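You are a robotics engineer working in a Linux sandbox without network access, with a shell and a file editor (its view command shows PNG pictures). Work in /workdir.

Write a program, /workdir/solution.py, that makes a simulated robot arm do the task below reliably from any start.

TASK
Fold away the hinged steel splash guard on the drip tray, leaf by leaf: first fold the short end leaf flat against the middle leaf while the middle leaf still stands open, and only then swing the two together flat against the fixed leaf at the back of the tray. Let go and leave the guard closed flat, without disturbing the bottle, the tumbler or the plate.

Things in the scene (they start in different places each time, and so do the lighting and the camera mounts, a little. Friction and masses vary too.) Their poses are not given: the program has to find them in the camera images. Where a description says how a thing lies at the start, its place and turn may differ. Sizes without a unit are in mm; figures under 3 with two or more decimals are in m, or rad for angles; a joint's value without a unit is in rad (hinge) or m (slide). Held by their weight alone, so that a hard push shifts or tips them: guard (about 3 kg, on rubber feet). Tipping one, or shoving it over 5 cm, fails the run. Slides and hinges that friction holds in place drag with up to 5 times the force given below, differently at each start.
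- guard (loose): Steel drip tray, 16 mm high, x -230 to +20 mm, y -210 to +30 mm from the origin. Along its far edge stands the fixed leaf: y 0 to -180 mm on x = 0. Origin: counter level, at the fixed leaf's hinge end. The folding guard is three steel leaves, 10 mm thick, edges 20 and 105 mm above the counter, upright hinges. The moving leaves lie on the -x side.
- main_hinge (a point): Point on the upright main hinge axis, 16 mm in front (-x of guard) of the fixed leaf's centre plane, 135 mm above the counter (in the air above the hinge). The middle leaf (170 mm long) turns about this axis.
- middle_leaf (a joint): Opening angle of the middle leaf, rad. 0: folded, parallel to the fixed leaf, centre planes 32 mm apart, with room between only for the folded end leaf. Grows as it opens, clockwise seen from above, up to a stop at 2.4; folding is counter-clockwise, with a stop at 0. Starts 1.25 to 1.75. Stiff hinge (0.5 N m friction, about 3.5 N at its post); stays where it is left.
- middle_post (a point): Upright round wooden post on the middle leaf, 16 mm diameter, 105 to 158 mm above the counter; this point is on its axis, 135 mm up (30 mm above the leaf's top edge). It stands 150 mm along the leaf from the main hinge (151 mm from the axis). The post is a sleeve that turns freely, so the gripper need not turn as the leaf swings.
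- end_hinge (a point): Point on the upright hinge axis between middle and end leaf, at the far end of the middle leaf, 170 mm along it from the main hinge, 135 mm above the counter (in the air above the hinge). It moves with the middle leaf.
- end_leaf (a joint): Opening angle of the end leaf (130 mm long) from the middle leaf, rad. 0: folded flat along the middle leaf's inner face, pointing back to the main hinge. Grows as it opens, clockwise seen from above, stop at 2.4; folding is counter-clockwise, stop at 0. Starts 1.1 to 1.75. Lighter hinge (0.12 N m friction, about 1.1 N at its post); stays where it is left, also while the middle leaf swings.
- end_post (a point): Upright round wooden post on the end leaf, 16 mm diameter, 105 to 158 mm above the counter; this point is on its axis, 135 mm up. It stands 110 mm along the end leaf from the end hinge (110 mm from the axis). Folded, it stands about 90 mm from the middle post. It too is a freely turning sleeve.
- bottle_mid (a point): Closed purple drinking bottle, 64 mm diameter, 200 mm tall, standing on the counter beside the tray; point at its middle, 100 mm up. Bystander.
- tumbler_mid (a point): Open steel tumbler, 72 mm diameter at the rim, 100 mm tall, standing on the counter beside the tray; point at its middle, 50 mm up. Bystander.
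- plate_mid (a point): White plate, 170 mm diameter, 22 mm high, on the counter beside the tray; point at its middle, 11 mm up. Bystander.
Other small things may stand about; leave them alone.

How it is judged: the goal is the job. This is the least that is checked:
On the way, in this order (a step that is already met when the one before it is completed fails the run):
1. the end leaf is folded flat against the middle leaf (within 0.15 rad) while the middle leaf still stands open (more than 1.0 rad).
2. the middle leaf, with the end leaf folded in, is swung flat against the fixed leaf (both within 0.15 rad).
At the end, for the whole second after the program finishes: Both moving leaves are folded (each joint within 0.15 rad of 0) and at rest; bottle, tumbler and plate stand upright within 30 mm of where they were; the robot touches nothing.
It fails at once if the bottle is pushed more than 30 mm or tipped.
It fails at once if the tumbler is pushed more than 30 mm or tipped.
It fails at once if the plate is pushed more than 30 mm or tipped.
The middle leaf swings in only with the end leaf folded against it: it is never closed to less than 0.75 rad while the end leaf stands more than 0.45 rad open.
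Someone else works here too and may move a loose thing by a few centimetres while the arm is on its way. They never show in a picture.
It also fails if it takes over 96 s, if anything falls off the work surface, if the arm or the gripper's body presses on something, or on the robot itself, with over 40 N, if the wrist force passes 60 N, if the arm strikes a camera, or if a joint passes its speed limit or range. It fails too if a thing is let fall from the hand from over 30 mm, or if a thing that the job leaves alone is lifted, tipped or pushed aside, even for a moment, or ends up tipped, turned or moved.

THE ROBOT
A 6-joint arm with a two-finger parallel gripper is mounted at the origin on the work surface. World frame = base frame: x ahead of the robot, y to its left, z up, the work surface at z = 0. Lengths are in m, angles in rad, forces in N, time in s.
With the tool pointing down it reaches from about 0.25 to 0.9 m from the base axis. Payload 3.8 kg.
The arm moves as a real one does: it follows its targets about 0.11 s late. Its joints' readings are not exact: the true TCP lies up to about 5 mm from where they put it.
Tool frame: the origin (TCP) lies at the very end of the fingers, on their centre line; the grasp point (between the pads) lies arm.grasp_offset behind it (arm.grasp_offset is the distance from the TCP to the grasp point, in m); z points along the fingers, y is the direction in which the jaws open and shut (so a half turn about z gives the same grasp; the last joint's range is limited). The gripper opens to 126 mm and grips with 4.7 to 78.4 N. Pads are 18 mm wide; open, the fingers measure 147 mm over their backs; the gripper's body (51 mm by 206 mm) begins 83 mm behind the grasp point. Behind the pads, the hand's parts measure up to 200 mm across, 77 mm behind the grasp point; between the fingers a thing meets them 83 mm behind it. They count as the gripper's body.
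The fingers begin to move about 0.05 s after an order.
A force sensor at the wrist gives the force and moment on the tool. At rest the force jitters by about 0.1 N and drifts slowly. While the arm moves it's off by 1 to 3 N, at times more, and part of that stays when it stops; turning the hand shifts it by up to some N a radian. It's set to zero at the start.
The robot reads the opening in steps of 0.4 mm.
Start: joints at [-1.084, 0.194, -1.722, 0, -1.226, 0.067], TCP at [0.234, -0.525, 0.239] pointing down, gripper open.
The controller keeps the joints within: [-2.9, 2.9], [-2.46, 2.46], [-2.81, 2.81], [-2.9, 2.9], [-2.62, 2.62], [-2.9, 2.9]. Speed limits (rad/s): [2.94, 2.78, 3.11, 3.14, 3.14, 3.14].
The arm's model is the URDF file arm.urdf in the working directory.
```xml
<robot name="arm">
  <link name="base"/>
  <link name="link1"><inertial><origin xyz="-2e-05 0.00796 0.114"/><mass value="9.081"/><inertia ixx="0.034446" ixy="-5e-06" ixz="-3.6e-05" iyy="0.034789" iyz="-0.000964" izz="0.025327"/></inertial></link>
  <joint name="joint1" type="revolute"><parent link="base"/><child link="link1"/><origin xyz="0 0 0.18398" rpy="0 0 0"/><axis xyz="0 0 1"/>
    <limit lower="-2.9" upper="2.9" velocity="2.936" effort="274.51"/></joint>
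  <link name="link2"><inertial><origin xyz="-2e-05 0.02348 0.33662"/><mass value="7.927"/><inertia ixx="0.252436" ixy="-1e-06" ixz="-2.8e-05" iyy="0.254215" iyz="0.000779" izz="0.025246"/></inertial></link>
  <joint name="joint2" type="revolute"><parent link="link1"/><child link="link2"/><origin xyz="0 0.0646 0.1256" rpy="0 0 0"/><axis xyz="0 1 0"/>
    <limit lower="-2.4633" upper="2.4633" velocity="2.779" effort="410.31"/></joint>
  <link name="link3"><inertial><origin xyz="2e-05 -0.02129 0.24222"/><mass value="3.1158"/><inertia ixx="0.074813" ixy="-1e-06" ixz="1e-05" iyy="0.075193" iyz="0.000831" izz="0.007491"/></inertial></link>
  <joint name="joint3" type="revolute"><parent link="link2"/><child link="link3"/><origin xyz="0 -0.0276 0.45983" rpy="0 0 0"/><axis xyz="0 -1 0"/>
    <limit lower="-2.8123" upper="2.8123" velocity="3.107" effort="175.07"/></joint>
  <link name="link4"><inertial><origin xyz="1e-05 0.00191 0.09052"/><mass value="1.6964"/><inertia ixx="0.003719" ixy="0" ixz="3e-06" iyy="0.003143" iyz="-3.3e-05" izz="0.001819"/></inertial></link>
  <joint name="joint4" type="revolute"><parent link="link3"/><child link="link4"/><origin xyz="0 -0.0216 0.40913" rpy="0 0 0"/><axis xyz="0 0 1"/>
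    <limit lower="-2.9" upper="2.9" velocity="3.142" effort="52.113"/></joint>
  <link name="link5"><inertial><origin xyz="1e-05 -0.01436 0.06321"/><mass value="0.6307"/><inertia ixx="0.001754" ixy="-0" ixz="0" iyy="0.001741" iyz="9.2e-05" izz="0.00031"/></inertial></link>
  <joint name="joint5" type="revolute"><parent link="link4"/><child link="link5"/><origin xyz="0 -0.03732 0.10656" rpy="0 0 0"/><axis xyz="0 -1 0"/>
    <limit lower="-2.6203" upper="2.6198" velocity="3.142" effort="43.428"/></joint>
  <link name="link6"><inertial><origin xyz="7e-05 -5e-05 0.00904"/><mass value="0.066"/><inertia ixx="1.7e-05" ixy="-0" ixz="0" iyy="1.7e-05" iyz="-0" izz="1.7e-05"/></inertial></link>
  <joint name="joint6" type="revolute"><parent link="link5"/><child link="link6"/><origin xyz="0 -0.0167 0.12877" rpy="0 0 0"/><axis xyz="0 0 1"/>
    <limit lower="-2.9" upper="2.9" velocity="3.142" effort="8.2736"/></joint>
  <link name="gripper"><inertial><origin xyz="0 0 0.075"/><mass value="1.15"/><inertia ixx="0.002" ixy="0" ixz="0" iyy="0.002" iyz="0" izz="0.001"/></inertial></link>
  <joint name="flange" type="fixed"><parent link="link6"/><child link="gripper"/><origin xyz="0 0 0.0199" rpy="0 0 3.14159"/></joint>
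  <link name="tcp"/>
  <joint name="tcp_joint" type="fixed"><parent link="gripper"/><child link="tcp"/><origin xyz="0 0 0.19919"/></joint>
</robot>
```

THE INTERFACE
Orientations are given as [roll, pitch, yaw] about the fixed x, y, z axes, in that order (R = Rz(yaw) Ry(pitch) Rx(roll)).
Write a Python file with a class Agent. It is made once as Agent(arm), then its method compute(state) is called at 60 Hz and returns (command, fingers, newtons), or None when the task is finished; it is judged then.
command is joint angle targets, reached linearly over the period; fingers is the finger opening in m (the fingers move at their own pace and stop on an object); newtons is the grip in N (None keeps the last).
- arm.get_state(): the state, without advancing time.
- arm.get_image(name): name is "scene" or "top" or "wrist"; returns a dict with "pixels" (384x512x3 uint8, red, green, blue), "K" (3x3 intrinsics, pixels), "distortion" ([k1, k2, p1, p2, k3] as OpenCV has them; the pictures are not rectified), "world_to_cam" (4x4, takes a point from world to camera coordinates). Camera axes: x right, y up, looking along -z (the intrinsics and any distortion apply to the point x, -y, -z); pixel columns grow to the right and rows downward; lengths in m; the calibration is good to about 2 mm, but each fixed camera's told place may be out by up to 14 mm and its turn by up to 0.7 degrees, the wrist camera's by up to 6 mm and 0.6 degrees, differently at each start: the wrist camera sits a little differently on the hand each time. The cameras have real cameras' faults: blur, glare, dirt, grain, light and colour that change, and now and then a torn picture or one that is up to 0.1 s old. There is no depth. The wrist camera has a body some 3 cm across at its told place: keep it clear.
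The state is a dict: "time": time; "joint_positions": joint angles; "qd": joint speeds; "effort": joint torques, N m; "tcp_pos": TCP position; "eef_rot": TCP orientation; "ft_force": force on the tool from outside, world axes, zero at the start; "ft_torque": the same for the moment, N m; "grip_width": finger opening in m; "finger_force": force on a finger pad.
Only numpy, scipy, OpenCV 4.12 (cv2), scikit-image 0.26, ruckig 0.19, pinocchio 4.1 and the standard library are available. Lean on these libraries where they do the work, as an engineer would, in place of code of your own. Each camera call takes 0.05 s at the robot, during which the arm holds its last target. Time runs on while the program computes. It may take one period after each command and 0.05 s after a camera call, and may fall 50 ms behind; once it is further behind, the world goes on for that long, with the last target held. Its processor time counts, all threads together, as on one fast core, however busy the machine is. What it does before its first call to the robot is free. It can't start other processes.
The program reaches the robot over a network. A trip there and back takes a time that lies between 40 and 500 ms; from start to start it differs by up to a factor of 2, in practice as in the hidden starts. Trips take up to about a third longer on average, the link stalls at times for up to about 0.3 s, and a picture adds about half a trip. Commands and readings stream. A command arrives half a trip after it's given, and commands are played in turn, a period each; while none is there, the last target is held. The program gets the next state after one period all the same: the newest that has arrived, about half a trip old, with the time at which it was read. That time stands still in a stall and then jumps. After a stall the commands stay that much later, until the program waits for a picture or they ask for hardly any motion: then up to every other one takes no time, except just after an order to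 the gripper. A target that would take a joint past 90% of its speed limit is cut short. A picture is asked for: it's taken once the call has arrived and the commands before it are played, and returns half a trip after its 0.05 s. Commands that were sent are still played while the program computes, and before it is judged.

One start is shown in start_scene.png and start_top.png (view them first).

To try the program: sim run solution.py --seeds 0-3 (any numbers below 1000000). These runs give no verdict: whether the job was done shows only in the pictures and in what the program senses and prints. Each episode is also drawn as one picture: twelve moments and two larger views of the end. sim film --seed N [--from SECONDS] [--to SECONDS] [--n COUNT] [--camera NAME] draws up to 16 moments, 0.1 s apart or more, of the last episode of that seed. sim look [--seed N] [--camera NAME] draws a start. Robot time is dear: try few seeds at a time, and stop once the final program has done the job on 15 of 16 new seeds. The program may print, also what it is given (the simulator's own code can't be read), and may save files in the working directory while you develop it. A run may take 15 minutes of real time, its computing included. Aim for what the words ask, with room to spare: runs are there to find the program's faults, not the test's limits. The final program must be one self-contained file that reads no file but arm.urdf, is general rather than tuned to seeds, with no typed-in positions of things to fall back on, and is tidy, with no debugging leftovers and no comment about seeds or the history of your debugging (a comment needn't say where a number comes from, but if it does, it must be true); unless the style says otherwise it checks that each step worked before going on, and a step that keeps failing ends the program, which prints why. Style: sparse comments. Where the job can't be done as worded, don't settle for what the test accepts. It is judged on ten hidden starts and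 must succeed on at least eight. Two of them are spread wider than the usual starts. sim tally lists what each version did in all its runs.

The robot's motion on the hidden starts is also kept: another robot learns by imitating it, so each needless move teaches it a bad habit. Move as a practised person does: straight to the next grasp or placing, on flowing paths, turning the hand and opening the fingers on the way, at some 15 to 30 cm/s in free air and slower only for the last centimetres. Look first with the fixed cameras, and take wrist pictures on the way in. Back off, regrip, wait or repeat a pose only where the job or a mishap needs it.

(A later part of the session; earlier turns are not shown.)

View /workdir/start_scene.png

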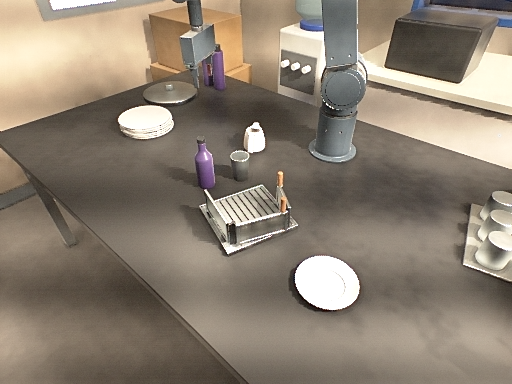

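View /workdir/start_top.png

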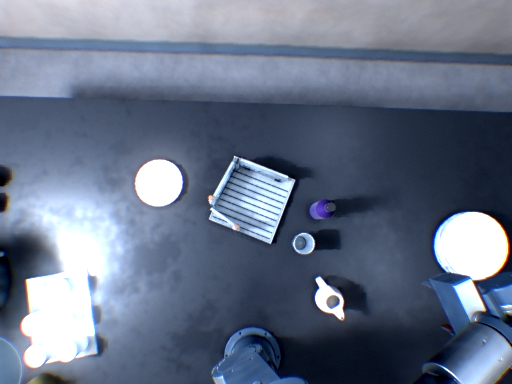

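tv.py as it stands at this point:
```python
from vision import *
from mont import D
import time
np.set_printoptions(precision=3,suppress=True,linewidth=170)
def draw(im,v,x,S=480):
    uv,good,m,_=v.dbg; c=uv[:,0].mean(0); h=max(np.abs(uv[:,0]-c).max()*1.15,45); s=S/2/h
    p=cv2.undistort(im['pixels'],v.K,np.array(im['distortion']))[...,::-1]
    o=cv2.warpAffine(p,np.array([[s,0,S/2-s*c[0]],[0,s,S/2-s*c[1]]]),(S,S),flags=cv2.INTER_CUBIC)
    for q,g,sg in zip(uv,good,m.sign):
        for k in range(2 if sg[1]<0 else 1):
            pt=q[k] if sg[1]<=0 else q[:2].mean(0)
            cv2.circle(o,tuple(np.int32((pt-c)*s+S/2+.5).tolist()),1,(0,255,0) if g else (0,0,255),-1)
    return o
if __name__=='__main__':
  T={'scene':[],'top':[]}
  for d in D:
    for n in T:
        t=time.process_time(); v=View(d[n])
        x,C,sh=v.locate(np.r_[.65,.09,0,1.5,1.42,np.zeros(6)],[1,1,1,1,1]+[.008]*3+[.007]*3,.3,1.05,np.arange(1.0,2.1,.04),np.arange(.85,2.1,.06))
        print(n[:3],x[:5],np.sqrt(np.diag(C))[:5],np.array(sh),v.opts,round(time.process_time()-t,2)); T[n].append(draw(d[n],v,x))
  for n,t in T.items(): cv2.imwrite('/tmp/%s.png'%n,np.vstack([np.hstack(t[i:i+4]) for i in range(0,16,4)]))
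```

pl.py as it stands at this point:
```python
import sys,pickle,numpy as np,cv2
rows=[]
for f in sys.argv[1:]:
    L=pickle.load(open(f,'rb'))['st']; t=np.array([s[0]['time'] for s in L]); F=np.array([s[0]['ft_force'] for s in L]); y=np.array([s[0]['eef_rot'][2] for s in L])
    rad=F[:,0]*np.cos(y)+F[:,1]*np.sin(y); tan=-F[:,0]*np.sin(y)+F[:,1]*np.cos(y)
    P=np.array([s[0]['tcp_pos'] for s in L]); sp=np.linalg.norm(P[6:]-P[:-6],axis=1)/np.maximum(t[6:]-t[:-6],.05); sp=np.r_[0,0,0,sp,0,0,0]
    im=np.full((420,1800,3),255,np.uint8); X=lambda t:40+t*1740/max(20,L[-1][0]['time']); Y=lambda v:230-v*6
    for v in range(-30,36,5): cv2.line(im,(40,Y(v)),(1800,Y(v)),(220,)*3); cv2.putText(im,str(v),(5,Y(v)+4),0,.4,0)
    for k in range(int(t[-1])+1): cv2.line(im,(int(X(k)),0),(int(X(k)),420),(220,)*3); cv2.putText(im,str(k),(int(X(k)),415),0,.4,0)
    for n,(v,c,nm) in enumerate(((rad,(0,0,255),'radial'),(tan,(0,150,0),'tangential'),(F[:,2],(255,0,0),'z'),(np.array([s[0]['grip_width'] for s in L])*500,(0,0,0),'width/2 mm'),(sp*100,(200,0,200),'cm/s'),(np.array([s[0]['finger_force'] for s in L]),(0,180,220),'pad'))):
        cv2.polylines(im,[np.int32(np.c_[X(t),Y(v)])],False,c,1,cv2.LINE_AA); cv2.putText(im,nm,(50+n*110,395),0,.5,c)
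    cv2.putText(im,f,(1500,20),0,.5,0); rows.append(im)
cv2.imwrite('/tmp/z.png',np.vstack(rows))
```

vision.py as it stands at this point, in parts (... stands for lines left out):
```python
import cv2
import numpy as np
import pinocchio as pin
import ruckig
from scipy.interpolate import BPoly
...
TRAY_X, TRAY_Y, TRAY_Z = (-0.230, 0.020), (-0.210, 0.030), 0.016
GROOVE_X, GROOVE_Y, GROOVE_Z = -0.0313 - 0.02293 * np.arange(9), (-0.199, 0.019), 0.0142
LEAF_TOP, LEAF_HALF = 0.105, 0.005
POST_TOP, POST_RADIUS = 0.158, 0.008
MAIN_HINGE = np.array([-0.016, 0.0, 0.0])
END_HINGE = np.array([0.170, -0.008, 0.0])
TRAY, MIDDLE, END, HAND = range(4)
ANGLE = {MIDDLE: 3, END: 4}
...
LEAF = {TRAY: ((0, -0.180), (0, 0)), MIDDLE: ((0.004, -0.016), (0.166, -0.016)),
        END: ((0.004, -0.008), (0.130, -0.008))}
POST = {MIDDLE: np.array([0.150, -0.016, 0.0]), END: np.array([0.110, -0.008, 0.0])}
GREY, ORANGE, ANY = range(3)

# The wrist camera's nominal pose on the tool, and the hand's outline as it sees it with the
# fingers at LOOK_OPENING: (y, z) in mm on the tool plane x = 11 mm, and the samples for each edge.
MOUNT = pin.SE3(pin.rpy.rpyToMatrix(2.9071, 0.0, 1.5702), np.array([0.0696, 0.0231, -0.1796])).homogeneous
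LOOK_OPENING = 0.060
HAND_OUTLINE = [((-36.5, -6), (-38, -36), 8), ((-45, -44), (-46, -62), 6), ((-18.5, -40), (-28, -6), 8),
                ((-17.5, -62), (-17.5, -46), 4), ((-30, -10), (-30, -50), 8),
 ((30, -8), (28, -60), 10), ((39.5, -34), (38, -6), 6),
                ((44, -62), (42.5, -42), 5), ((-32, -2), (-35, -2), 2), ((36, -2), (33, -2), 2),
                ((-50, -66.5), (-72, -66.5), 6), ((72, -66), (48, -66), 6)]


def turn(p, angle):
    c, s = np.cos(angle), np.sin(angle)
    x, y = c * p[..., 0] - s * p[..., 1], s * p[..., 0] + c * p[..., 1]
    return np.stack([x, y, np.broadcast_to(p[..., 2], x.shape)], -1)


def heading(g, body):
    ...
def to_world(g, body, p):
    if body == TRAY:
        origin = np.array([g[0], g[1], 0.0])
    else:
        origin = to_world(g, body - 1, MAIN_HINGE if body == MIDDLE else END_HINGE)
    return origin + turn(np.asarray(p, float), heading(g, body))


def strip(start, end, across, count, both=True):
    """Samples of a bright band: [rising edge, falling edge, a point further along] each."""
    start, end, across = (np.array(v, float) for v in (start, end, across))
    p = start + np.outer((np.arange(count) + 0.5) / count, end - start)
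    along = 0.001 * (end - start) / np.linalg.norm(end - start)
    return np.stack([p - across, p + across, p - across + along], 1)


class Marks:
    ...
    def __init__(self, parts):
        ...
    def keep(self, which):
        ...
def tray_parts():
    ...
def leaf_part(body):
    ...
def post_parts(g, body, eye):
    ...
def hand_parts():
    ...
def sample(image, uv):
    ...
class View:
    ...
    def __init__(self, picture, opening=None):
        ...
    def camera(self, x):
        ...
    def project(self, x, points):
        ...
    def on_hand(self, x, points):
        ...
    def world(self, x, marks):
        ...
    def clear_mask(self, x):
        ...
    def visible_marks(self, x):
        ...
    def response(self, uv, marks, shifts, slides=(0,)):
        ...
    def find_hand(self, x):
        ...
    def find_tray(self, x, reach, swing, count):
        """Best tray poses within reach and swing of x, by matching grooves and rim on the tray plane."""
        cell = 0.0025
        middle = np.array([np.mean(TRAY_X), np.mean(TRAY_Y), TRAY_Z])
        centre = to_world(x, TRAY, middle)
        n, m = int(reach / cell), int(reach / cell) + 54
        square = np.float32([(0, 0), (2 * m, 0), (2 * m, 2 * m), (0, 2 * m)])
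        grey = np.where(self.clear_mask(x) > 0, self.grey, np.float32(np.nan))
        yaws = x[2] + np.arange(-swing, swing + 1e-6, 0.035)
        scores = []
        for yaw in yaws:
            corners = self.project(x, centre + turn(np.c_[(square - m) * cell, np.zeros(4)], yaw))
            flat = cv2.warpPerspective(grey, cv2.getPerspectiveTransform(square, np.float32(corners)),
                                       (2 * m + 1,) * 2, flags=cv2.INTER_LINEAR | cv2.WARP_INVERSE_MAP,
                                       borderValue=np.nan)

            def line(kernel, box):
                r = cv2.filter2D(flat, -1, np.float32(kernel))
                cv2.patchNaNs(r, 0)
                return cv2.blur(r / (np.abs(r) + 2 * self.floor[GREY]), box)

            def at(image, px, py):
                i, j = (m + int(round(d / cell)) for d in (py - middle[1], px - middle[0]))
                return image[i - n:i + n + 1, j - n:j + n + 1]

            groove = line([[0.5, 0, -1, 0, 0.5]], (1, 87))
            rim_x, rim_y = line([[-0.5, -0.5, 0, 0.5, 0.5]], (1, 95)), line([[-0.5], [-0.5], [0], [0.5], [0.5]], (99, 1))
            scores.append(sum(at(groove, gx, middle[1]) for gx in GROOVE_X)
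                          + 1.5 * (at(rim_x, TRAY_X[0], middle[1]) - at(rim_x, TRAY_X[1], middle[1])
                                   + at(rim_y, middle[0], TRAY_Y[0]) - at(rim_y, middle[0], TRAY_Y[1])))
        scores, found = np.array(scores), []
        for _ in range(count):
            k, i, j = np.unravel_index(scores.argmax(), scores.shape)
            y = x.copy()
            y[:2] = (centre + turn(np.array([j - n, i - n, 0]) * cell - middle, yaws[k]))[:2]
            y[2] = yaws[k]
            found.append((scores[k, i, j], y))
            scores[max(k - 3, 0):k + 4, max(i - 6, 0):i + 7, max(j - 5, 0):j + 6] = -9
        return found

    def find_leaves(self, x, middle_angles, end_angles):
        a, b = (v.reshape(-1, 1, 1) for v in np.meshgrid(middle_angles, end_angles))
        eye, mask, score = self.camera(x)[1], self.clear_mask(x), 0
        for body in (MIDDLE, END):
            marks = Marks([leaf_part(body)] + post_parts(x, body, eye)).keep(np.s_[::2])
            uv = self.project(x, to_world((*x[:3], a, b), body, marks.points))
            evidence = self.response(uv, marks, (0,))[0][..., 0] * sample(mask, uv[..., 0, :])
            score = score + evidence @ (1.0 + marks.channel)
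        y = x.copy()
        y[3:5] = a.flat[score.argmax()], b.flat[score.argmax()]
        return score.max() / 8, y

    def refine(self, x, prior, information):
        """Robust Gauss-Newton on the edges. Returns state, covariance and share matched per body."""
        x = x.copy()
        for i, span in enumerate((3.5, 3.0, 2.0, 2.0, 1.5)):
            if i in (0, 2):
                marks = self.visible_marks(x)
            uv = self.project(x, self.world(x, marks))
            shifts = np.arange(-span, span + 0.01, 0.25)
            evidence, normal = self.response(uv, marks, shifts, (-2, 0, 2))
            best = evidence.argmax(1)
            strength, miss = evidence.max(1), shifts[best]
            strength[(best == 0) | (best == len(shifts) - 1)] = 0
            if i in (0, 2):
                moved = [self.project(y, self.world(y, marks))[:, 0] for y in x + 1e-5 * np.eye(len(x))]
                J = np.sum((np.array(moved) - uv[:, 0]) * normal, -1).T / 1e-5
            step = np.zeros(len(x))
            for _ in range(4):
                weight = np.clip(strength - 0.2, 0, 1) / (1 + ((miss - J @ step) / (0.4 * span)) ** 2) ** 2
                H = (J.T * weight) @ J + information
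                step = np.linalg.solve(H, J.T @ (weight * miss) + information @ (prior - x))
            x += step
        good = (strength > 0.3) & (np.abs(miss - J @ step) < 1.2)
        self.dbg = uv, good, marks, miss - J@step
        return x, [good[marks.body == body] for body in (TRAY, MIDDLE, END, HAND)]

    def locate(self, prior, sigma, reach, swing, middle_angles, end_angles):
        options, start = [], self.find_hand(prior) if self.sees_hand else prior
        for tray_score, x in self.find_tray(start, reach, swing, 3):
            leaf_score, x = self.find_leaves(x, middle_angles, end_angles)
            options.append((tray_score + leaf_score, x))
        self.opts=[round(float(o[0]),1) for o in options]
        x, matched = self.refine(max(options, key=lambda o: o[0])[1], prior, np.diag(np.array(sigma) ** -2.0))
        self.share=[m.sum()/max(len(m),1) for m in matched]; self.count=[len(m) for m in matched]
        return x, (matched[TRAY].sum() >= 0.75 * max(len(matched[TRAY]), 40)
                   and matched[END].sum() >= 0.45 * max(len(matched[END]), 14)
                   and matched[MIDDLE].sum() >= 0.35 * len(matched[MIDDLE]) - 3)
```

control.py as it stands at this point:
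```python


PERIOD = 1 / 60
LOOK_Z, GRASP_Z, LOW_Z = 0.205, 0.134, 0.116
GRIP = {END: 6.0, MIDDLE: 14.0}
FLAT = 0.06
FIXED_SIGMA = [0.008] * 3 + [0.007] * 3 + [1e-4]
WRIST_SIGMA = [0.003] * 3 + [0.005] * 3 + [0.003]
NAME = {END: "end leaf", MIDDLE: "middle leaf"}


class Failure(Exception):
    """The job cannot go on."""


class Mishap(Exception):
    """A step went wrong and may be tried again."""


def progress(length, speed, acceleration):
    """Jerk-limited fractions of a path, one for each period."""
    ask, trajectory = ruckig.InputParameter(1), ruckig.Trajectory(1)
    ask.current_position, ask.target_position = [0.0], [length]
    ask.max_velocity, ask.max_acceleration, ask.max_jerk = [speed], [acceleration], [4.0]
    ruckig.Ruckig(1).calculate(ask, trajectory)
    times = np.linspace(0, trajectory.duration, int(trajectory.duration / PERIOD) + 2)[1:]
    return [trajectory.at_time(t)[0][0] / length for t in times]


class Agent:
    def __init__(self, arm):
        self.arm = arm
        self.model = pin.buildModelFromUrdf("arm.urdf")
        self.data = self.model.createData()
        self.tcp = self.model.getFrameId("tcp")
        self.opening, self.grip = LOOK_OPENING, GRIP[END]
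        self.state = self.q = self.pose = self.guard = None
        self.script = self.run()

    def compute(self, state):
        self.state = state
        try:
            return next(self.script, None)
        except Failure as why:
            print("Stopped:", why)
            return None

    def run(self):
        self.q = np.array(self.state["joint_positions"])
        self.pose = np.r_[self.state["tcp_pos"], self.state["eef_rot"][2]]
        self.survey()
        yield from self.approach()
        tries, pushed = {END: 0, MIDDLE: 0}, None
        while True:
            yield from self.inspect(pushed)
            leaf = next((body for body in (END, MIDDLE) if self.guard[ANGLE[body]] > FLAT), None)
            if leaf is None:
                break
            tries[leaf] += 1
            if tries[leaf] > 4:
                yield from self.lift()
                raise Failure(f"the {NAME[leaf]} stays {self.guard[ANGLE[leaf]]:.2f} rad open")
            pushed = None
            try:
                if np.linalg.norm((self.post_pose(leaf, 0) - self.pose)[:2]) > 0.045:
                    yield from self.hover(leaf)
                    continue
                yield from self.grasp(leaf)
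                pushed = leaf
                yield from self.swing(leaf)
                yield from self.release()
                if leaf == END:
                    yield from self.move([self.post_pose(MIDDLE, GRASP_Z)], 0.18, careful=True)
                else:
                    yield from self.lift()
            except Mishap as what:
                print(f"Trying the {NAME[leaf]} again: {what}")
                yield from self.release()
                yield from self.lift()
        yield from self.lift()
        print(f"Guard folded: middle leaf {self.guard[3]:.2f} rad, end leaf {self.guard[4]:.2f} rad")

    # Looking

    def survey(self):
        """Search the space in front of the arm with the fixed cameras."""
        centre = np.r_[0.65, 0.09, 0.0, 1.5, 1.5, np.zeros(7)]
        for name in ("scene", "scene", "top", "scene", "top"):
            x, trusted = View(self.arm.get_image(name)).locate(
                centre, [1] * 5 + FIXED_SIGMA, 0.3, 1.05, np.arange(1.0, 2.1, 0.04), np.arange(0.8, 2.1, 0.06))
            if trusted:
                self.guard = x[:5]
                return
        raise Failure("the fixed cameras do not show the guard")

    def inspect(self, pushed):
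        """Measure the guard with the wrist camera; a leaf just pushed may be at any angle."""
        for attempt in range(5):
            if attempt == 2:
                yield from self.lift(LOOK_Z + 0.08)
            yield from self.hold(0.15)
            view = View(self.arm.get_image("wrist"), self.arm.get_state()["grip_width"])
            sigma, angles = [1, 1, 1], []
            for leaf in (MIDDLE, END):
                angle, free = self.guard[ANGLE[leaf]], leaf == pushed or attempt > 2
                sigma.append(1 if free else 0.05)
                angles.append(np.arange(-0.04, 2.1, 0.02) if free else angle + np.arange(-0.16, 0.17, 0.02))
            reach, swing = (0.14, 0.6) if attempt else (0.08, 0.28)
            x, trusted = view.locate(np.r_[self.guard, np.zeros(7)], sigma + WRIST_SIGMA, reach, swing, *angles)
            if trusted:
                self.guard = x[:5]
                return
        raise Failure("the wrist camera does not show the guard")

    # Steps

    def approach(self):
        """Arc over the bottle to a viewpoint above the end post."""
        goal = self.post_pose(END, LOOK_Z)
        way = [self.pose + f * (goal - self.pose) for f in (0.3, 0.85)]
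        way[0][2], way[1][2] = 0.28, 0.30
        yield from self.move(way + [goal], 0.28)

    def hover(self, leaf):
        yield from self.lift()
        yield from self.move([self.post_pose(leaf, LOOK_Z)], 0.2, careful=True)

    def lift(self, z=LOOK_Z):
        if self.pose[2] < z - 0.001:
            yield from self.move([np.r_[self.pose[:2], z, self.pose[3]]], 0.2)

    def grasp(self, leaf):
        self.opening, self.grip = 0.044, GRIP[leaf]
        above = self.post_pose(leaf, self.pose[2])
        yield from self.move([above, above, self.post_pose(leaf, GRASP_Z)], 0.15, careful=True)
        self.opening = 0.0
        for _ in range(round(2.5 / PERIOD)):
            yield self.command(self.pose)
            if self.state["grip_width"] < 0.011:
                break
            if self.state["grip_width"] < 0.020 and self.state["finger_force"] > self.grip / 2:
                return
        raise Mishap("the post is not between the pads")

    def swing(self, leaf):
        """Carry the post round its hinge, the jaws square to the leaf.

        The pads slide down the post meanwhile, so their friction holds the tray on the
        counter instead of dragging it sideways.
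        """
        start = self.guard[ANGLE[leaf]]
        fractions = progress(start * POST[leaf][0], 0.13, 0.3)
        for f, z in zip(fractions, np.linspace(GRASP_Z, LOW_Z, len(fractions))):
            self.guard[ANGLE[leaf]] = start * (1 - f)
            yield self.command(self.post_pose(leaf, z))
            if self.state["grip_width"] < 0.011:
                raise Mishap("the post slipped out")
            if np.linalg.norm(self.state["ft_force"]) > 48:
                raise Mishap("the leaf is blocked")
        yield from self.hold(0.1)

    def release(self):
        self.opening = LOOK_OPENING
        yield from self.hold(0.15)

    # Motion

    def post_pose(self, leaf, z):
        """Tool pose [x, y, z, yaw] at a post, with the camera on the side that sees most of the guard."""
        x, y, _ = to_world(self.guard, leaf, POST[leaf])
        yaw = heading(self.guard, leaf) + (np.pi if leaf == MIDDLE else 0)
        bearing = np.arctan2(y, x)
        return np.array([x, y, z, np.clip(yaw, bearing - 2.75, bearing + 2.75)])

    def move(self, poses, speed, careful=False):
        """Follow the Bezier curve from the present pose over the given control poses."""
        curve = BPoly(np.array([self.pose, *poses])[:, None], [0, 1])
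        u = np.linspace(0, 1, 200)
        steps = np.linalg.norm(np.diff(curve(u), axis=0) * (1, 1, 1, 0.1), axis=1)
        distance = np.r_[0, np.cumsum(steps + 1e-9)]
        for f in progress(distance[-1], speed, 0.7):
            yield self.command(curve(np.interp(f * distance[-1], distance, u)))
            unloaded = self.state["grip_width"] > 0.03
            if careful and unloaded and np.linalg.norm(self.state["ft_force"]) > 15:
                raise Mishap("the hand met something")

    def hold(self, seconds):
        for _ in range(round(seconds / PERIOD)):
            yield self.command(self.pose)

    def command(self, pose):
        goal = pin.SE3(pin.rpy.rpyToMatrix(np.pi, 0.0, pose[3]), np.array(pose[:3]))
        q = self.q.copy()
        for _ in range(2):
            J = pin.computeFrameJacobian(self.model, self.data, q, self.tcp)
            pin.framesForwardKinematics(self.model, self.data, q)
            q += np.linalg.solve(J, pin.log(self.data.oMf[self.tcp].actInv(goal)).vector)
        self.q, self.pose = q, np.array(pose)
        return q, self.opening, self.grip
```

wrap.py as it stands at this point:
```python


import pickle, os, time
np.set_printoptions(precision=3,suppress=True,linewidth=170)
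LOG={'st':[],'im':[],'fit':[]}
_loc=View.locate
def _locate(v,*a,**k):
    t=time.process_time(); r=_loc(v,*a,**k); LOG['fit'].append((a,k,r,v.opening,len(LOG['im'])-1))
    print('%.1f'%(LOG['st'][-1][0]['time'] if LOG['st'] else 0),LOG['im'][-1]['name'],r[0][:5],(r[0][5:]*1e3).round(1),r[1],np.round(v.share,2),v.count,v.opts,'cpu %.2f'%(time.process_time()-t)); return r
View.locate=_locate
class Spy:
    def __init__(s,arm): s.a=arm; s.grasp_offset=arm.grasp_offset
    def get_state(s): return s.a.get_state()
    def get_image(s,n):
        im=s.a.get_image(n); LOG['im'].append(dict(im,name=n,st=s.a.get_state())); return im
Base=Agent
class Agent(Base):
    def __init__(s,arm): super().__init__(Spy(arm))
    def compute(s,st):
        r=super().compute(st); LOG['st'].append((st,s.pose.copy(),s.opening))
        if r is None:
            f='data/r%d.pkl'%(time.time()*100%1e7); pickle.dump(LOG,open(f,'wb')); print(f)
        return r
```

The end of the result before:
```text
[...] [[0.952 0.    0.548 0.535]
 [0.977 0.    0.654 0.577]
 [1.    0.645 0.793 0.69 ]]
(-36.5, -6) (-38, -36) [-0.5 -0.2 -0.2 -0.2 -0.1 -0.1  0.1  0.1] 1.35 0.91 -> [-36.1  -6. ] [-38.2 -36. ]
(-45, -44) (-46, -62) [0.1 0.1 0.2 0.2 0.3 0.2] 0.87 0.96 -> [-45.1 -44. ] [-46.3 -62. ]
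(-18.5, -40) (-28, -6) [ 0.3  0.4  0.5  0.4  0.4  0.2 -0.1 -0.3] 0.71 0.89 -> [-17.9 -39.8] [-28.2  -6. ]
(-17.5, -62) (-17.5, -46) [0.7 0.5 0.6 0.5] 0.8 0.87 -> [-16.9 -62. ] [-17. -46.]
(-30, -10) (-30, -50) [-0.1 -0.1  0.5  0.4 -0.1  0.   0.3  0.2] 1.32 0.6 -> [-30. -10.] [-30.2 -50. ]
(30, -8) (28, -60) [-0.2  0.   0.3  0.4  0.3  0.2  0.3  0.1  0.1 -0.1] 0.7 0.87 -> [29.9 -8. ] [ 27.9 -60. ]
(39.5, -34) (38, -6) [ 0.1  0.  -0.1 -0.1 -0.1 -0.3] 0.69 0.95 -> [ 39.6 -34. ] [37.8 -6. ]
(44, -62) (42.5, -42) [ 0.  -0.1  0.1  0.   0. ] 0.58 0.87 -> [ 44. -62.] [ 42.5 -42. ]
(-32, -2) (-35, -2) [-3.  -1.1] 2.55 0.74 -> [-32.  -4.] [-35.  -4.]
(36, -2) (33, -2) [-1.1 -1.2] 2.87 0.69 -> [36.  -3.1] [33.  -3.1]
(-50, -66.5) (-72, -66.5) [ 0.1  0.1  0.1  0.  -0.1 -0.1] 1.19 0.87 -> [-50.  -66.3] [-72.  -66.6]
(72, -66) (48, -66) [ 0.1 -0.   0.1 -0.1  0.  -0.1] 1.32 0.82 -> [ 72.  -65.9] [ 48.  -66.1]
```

```bash
cd /workdir; python - <<'E'
s=open('vision.py').read()
a=s.index("HAND_OUTLINE = ["); b=s.index("def turn")
s=s[:a]+'''HAND_OUTLINE = [
    ((-36.1, -6), (-38.2, -36), 8), ((-45.1, -44), (-46.3, -62), 6), ((-17.9, -40), (-28.2, -6), 8),
    ((-17, -62), (-17, -46), 4), ((-30, -10), (-30, -50), 8), ((-32, -3.5), (-35, -3.5), 2),
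    ((30, -8), (28, -60), 10), ((39.6, -34), (37.8, -6), 6), ((44, -62), (42.5, -42), 5),
    ((36, -3), (33, -3), 2), ((-50, -66.4), (-72, -66.4), 6), ((72, -66), (48, -66), 6)]


'''+s[b:]
a=s.index("        return x, (matched[TRAY]")
s=s[:a]+'''        tray, middle, end = matched
        tray_seen = tray.sum() >= 0.75 * max(len(tray), 40)
        leaves_seen = end.sum() >= 0.4 * max(len(end), 16) and middle.sum() >= 0.35 * len(middle) - 3
        return x, tray_seen, tray_seen and leaves_seen
'''
s=s.replace("(TRAY, MIDDLE, END, HAND)]","(TRAY, MIDDLE, END)]")
s=s.replace("count, both=True","count")
s=s.replace("Returns state, covariance and share matched per body.","Returns the state and, per body, which marks matched.")
s=s.replace('''middle_angles, end_angles):
        options''','''middle_angles, end_angles):
        """Search and fit. Returns the state, whether the tray matched and whether everything did."""
        options''')
s=s.replace('''            groove = line([[0.5, 0, -1, 0, 0.5]], (1, 87))
            rim_x, rim_y = line([[-0.5, -0.5, 0, 0.5, 0.5]], (1, 95)), line([[-0.5], [-0.5], [0], [0.5], [0.5]], (99, 1))
''','''            groove = line([[0.5, 0, -1, 0, 0.5]], (1, 87))
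            rim_x, rim_y = line(rise, (1, 95)), line(rise.T, (99, 1))
''').replace("        scores = []\n","        rise, scores = np.array([[-0.5, -0.5, 0, 0.5, 0.5]]), []\n")
s='''"""Fold the splash guard: find it by fitting its edges, then swing each leaf shut by its post."""\n'''+s
open('vision.py','w').write(s)

s=open('control.py').read()
s=s.replace("FLAT = 0.06\n","OVERTRAVEL = {END: 0.035, MIDDLE: 0.015}\nFLAT = 0.07\n")
s=s.replace("x, trusted = View(","x, _, trusted = View(")
s=s.replace("yield from self.inspect(pushed)","yield from self.inspect(leaf, pushed)")
s=s.replace("tries, pushed = {END: 0, MIDDLE: 0}, None","tries, leaf, pushed = {END: 0, MIDDLE: 0}, END, None")
s=s.replace("if np.linalg.norm((self.post_pose(leaf, 0) - self.pose)[:2]) > 0.045:","if self.distance_to(leaf) > (0.06 if self.pose[2] > POST_TOP else 0.015):")
s=s.replace('''                if leaf == END:
                    yield from self.move([self.post_pose(MIDDLE, GRASP_Z)], 0.18, careful=True)''','''                if leaf == END:
                    # The folded leaves lie in line, so the open jaws slide from one post to the other.
                    leaf = MIDDLE
                    yield from self.move([self.post_pose(leaf, GRASP_Z)], 0.18, careful=True)''')
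a=s.index("    def inspect"); b=s.index("    # Steps")
s=s[:a]+'''    def inspect(self, leaf, pushed):
        """Measure the guard with the wrist camera at a leaf's post; a leaf just pushed may be at any angle."""
        for attempt in range(5):
            if attempt == 2:
                yield from self.lift(LOOK_Z + 0.08)
            yield from self.hold(0.15)
            view = View(self.arm.get_image("wrist"), self.arm.get_state()["grip_width"])
            sigma, angles = [1, 1, 1], []
            for body in (MIDDLE, END):
                angle, free = self.guard[ANGLE[body]], body == pushed or attempt > 2
                sigma.append(1 if free else 0.05)
                angles.append(np.arange(-0.04, 2.1, 0.02) if free else angle + np.arange(-0.16, 0.17, 0.02))
            reach, swing = (0.14, 0.6) if attempt else (0.08, 0.28)
            x, tray_seen, trusted = view.locate(
                np.r_[self.guard, np.zeros(7)], sigma + WRIST_SIGMA, reach, swing, *angles)
            if trusted:
                self.guard = x[:5]
                return
            if tray_seen:
                self.guard[:3] = x[:3]
                if self.distance_to(leaf) > 0.015:
                    yield from self.hover(leaf)
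        raise Failure("the wrist camera does not show the guard")

'''+s[b:]
s=s.replace("self.move([self.post_pose(leaf, LOOK_Z)], 0.2, careful=True)","self.move([self.post_pose(leaf, self.pose[2])], 0.2)")
a=s.index("        self.opening, self.grip = 0.044"); b=s.index("        for _ in range(round(2.5")
s=s[:a]+'''        self.grip = GRIP[leaf]
        above = self.post_pose(leaf, self.pose[2])
        yield from self.move([above, above, self.post_pose(leaf, GRASP_Z)], 0.15, careful=True, close=True)
'''+s[b:]
s=s.replace('''        start = self.guard[ANGLE[leaf]]
        fractions = progress(start * POST[leaf][0], 0.13, 0.3)''','''        start = self.guard[ANGLE[leaf]]
        travel = start + OVERTRAVEL[leaf]
        fractions = progress(travel * POST[leaf][0], 0.14, 0.3)''').replace("start * (1 - f)","start - f * travel")
s=s.replace('''        yield from self.hold(0.1)

''','''        self.guard[ANGLE[leaf]] = 0.0
        yield from self.hold(0.1)

''')
s=s.replace('''    def move(self, poses, speed, careful=False):
        """Follow the Bezier curve from the present pose over the given control poses."""''','''    def distance_to(self, leaf):
        return np.linalg.norm((self.post_pose(leaf, 0) - self.pose)[:2])

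    def move(self, poses, speed, careful=False, close=False):
        """Follow a Bezier curve over the control poses; with close, the fingers shut as it ends."""''')
s=s.replace('''        for f in progress(distance[-1], speed, 0.7):
''','''        fractions = progress(distance[-1], speed, 0.7)
        for i, f in enumerate(fractions):
            if close and (len(fractions) - i) * PERIOD < 0.1:
                self.opening = 0.0
''')
open('control.py','w').write(s)
s=open('wrap.py').read().replace("r[1],np.round","r[1:],np.round"); open('wrap.py','w').write(s)
E
cat > build.sh <<'E'
cat vision.py control.py wrap.py > dev.py
cat vision.py control.py | grep -v -E "self\.(dbg|opts|share) ?=" > solution.py
E
sh build.sh
python - <<'E'
from tv import *
for d in D:
    o=[]
    for n in('scene','top'):
        v=View(d[n]); x,a,b=v.locate(np.r_[.65,.09,0,1.5,1.5,np.zeros(7)],[1]*5+[.008]*3+[.007]*3+[1e-4],.3,1.05,np.arange(1.0,2.1,.04),np.arange(.8,2.1,.06)); o+=[x[:5],int(b),np.round(v.share,2)]
    print(*o)
E
cat dev.py > fault.py; cat >> fault.py <<'E'
_sv=Base.survey; _gr=Base.grasp
def sv(s):
    _sv(s); k=int(abs(s.guard[2])*1e4)%4; h=heading(s.guard,END); a=h+[0,.8,-.8,2.5][k]
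    s.guard[:3]+=(.05*np.cos(a),.05*np.sin(a),.1); s.k=k; s.n=0; print('injected',k)
def gr(s,leaf):
    s.n+=1
    if s.n==1 and s.k%2==0:
        h=heading(s.guard,leaf); s.guard[:2]+=.03*np.array([np.cos(h),np.sin(h)]); print('injected miss')
    yield from _gr(s,leaf)
Base.survey=sv; Base.grasp=gr
E
sim run fault.py --seeds 12-15 | grep -v drawn;  python pl.py $(ls -t data/r*.pkl|head -4)
```

View /tmp/z.png

```text
[ 0.705  0.054 -0.184  1.408  1.348] 1 [1.   0.97 0.97] [ 0.687  0.073 -0.189  1.367  1.405] 1 [0.9  0.77 0.55]
[ 0.712  0.053 -0.293  1.658  1.693] 1 [1.   0.97 0.87] [ 0.724  0.05  -0.298  1.649  1.707] 1 [1.   0.84 0.87]
[0.603 0.148 0.268 1.306 1.34 ] 1 [1.   0.97 1.  ] [0.599 0.134 0.263 1.3   1.379] 1 [1.   0.87 0.97]
[0.703 0.089 0.097 1.284 1.32 ] 1 [0.99 0.84 0.97] [0.695 0.093 0.077 1.252 1.878] 1 [0.97 0.84 0.71]
[0.608 0.085 0.111 1.55  1.559] 1 [1. 1. 1.] [0.622 0.079 0.107 1.548 1.584] 1 [0.99 0.74 0.94]
[ 0.607  0.08  -0.196  1.537  1.343] 1 [1.   0.87 0.74] [ 0.601  0.078 -0.213  1.57   1.295] 1 [1.   0.87 0.84]
[ 0.722 -0.09  -0.477  1.738  1.524] 1 [0.99 0.94 0.87] [ 0.704 -0.099 -0.483  1.746  1.512] 1 [0.98 0.58 0.48]
[0.657 0.286 0.118 1.406 1.653] 1 [1.   0.94 1.  ] [0.665 0.273 0.127 1.389 1.691] 1 [1.   0.68 0.97]
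[ 0.642 -0.011 -0.356  1.716  1.341] 1 [0.91 0.81 0.74] [ 0.629 -0.021 -0.362  1.696  1.345] 1 [1.   0.74 1.  ]
[0.596 0.142 0.609 1.616 1.671] 1 [0.98 1.   0.97] [0.617 0.144 0.603 1.689 1.845] 1 [0.88 0.61 0.55]
[ 0.633  0.121 -0.175  1.509  1.18 ] 1 [0.99 1.   0.9 ] [ 0.632  0.108 -0.176  1.492  1.184] 1 [1.   0.65 0.94]
[0.585 0.261 0.118 1.435 1.204] 1 [1.   1.   0.97] [0.583 0.266 0.121 1.432 1.266] 1 [1.   0.61 0.74]
[ 0.651  0.034 -0.221  1.317  1.701] 1 [1.   1.   0.97] [ 0.637  0.035 -0.224  1.67   1.783] 0 [0.61 0.35 0.16]
[0.595 0.259 0.384 1.298 1.686] 1 [1.  0.9 1. ] [0.614 0.265 0.389 1.285 1.743] 1 [1.   0.77 0.94]
[0.667 0.17  0.347 1.569 1.421] 1 [1.   0.81 0.97] [0.662 0.173 0.347 1.602 1.905] 1 [1.   0.81 0.71]
[ 0.637  0.245 -0.077  1.542  1.157] 1 [0.98 0.97 0.97] [ 0.642  0.249 -0.068  1.542  1.184] 1 [0.97 0.84 0.71]
seed 12: ran (19.66 s, 0.76 s of it while the program computed)
  peaks (forces smoothed over 0.04 s; joint_speed as a share of its limit): {'wrist_N': 28.92, 'joint_speed': 0.39}
  printed:
    0.0 scene [0.586 0.261 0.118 1.435 1.205] [-0.  -1.3 -1.2  1.4  1.8 -1.9  0. ] (np.True_, np.True_) [1.   1.   0.97] [109, 31, 31] [12.7, 9.2, 7.0] cpu 0.57
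    injected 1
    3.9 wrist [0.605 0.262 0.123 1.435 1.205] [-1.2  0.1  0.7  1.  -1.1  0.  -2.4] (np.False_, np.False_) [0.69 0.   0.  ] [110, 0, 7] [5.6, 5.6, 5.7] cpu 0.08
    4.6 wrist [0.582 0.26  0.123 1.426 1.167] [-0.6  1.   4.2  1.5 -1.3 -0.4 -3.1] (np.True_, np.False_) [1.  0.  0.5] [101, 0, 6] [5.6, 5.9, 5.6] cpu 0.10
    7.1 wrist [0.581 0.26  0.122 1.435 1.248] [-0.7  0.8  3.7  1.3  0.  -0.5 -3.3] (np.True_, np.True_) [0.99 0.8  0.74] [137, 10, 31] [11.1, 9.2, 7.5] cpu 0.13
    12.6 wrist [0.584 0.254 0.119 1.415 0.01 ] [ 3.7 -1.3  2.5  0.1  4.3  0.4 -2.8] (np.True_, np.True_) [1.   0.71 0.89] [132, 31, 28] [12.1, 8.9, 8.7] cpu 0.18
    17.6 wrist [ 0.58   0.259  0.123 -0.001 -0.005] [-1.6  1.5  4.9 -2.   1.9  0.4 -5.1] (np.True_, np.True_) [0.99 0.87 0.71] [180, 31, 31] [14.6, 9.6, 9.8] cpu 0.14
    Guard folded: middle leaf -0.00 rad, end leaf -0.00 rad
    data/r1634541.pkl
seed 13: ran (16.02 s, 0.89 s of it while the program computed)
  peaks (forces smoothed over 0.04 s; joint_speed as a share of its limit): {'wrist_N': 30.16, 'joint_speed': 0.37}
  printed:
    0.0 scene [0.595 0.259 0.384 1.297 1.684] [-0.  -0.2 -0.2  1.3  0.3 -0.4  0. ] (np.True_, np.True_) [1.   0.94 1.  ] [118, 31, 31] [11.6, 6.7, 6.8] cpu 0.59
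    injected 3
    4.1 wrist [0.598 0.254 0.39  1.29  1.709] [-3.8 -1.3  2.6  0.6 -1.4 -0.3 -2.7] (np.True_, np.True_) [1.   0.   0.91] [115, 0, 23] [9.3, 7.6, 8.0] cpu 0.12
    9.5 wrist [0.598 0.255 0.386 1.286 0.011] [-3.3 -0.5  2.3 -4.5 -1.6  0.6 -2.7] (np.True_, np.True_) [1.   0.77 0.84] [122, 31, 31] [8.6, 11.7, 7.4] cpu 0.14
    13.9 wrist [ 0.598  0.261  0.392  0.007 -0.001] [-2.9 -1.2  3.2 -1.4 -2.2 -0.5 -3.7] (np.True_, np.True_) [0.97 0.77 0.74] [180, 31, 31] [15.2, 9.8, 9.9] cpu 0.15
    Guard folded: middle leaf 0.01 rad, end leaf -0.00 rad
    data/r1634044.pkl
seed 14: ran (21.34 s, 1.02 s of it while the program computed)
  peaks (forces smoothed over 0.04 s; joint_speed as a share of its limit): {'wrist_N': 32.83, 'joint_speed': 0.37}
  printed:
    0.0 scene [0.668 0.171 0.346 1.569 1.426] [ 0.  -0.7 -0.6  2.7 -0.2  0.3  0. ] (np.True_, np.True_) [1. 1. 1.] [121, 31, 31] [10.2, 7.8, 5.7] cpu 0.58
    injected 0
    3.8 wrist [0.667 0.16  0.338 1.569 1.426] [-2.1 -3.   1.4  1.6 -0.1  1.  -2.4] (np.True_, np.False_) [1. 0. 0.] [105, 0, 6] [7.1, 6.4, 6.1] cpu 0.08
    5.4 wrist [0.667 0.161 0.336 1.563 1.475] [-2.6 -2.2  2.1  1.1 -0.1 -0.1 -1.7] (np.True_, np.True_) [1.   0.   0.93] [133, 0, 27] [8.7, 9.6, 8.2] cpu 0.12
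    injected miss
    Trying the end leaf again: the post is not between the pads
    8.8 wrist [0.667 0.16  0.334 1.564 1.467] [-2.7 -2.7  2.6  1.5 -0.1  1.6 -1.5] (np.True_, np.True_) [1.   0.   0.78] [118, 0, 23] [8.9, 8.1, 7.2] cpu 0.08
    14.1 wrist [0.666 0.159 0.334 1.566 0.01 ] [-1.9 -3.   0.8 -0.4  2.9  1.  -1. ] (np.True_, np.True_) [1.   0.86 0.84] [129, 29, 31] [11.4, 13.1, 9.4] cpu 0.15
    19.1 wrist [ 0.665  0.162  0.338 -0.002 -0.01 ] [-3.  -2.1  3.  -1.1 -0.7  1.7 -3.1] (np.True_, np.True_) [0.98 0.84 0.68] [180, 31, 31] [14.4, 9.6, 11.0] cpu 0.20
    Guard folded: middle leaf -0.00 rad, end leaf -0.01 rad
    data/r1634530.pkl
seed 15: ran (20.42 s, 0.88 s of it while the program computed)
  peaks (forces smoothed over 0.04 s; joint_speed as a share of its limit): {'wrist_N': 33.96, 'joint_speed': 0.38}
  printed:
    0.0 scene [ 0.637  0.245 -0.077  1.543  1.156] [ 0.1 -3.4 -3.2  4.3 -0.2  0.3  0. ] (np.True_, np.True_) [0.99 1.   0.97] [115, 31, 31] [12.5, 9.1, 7.1] cpu 0.55
    injected 2
    3.9 wrist [ 0.641  0.245 -0.077  1.557  1.17 ] [ 3.4 -0.7  2.   1.5  2.2 -0.6 -4.3] (np.True_, np.False_) [0.98 0.   0.44] [115, 0, 9] [7.2, 5.7, 5.8] cpu 0.10
    5.4 wrist [ 0.64   0.246 -0.076  1.548  1.185] [ 3.7 -0.3  2.9  1.7  1.9 -2.3 -3.3] (np.True_, np.True_) [1.   0.   0.59] [132, 0, 27] [9.6, 7.2, 8.6] cpu 0.10
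    injected miss
    Trying the end leaf again: the post is not between the pads
    8.8 wrist [ 0.641  0.246 -0.075  1.533  1.194] [ 3.4 -0.4  2.9  1.6  1.7 -1.4 -3.4] (np.True_, np.True_) [1.   0.   0.75] [121, 0, 24] [8.0, 6.4, 6.2] cpu 0.10
    13.7 wrist [ 0.64   0.244 -0.079  1.531  0.009] [ 3.2 -0.2  2.   3.1  3.3  0.8 -3.4] (np.True_, np.True_) [0.98 0.81 0.77] [129, 31, 31] [13.2, 10.4, 9.9] cpu 0.15
    18.4 wrist [ 0.64   0.245 -0.073 -0.001  0.004] [ 3.1  0.3  4.3  0.2  3.  -1.2 -4. ] (np.True_, np.True_) [0.98 0.87 0.68] [178, 31, 31] [15.0, 10.9, 11.8] cpu 0.17
    Guard folded: middle leaf -0.00 rad, end leaf 0.00 rad
    data/r1634451.pkl
4 run
```

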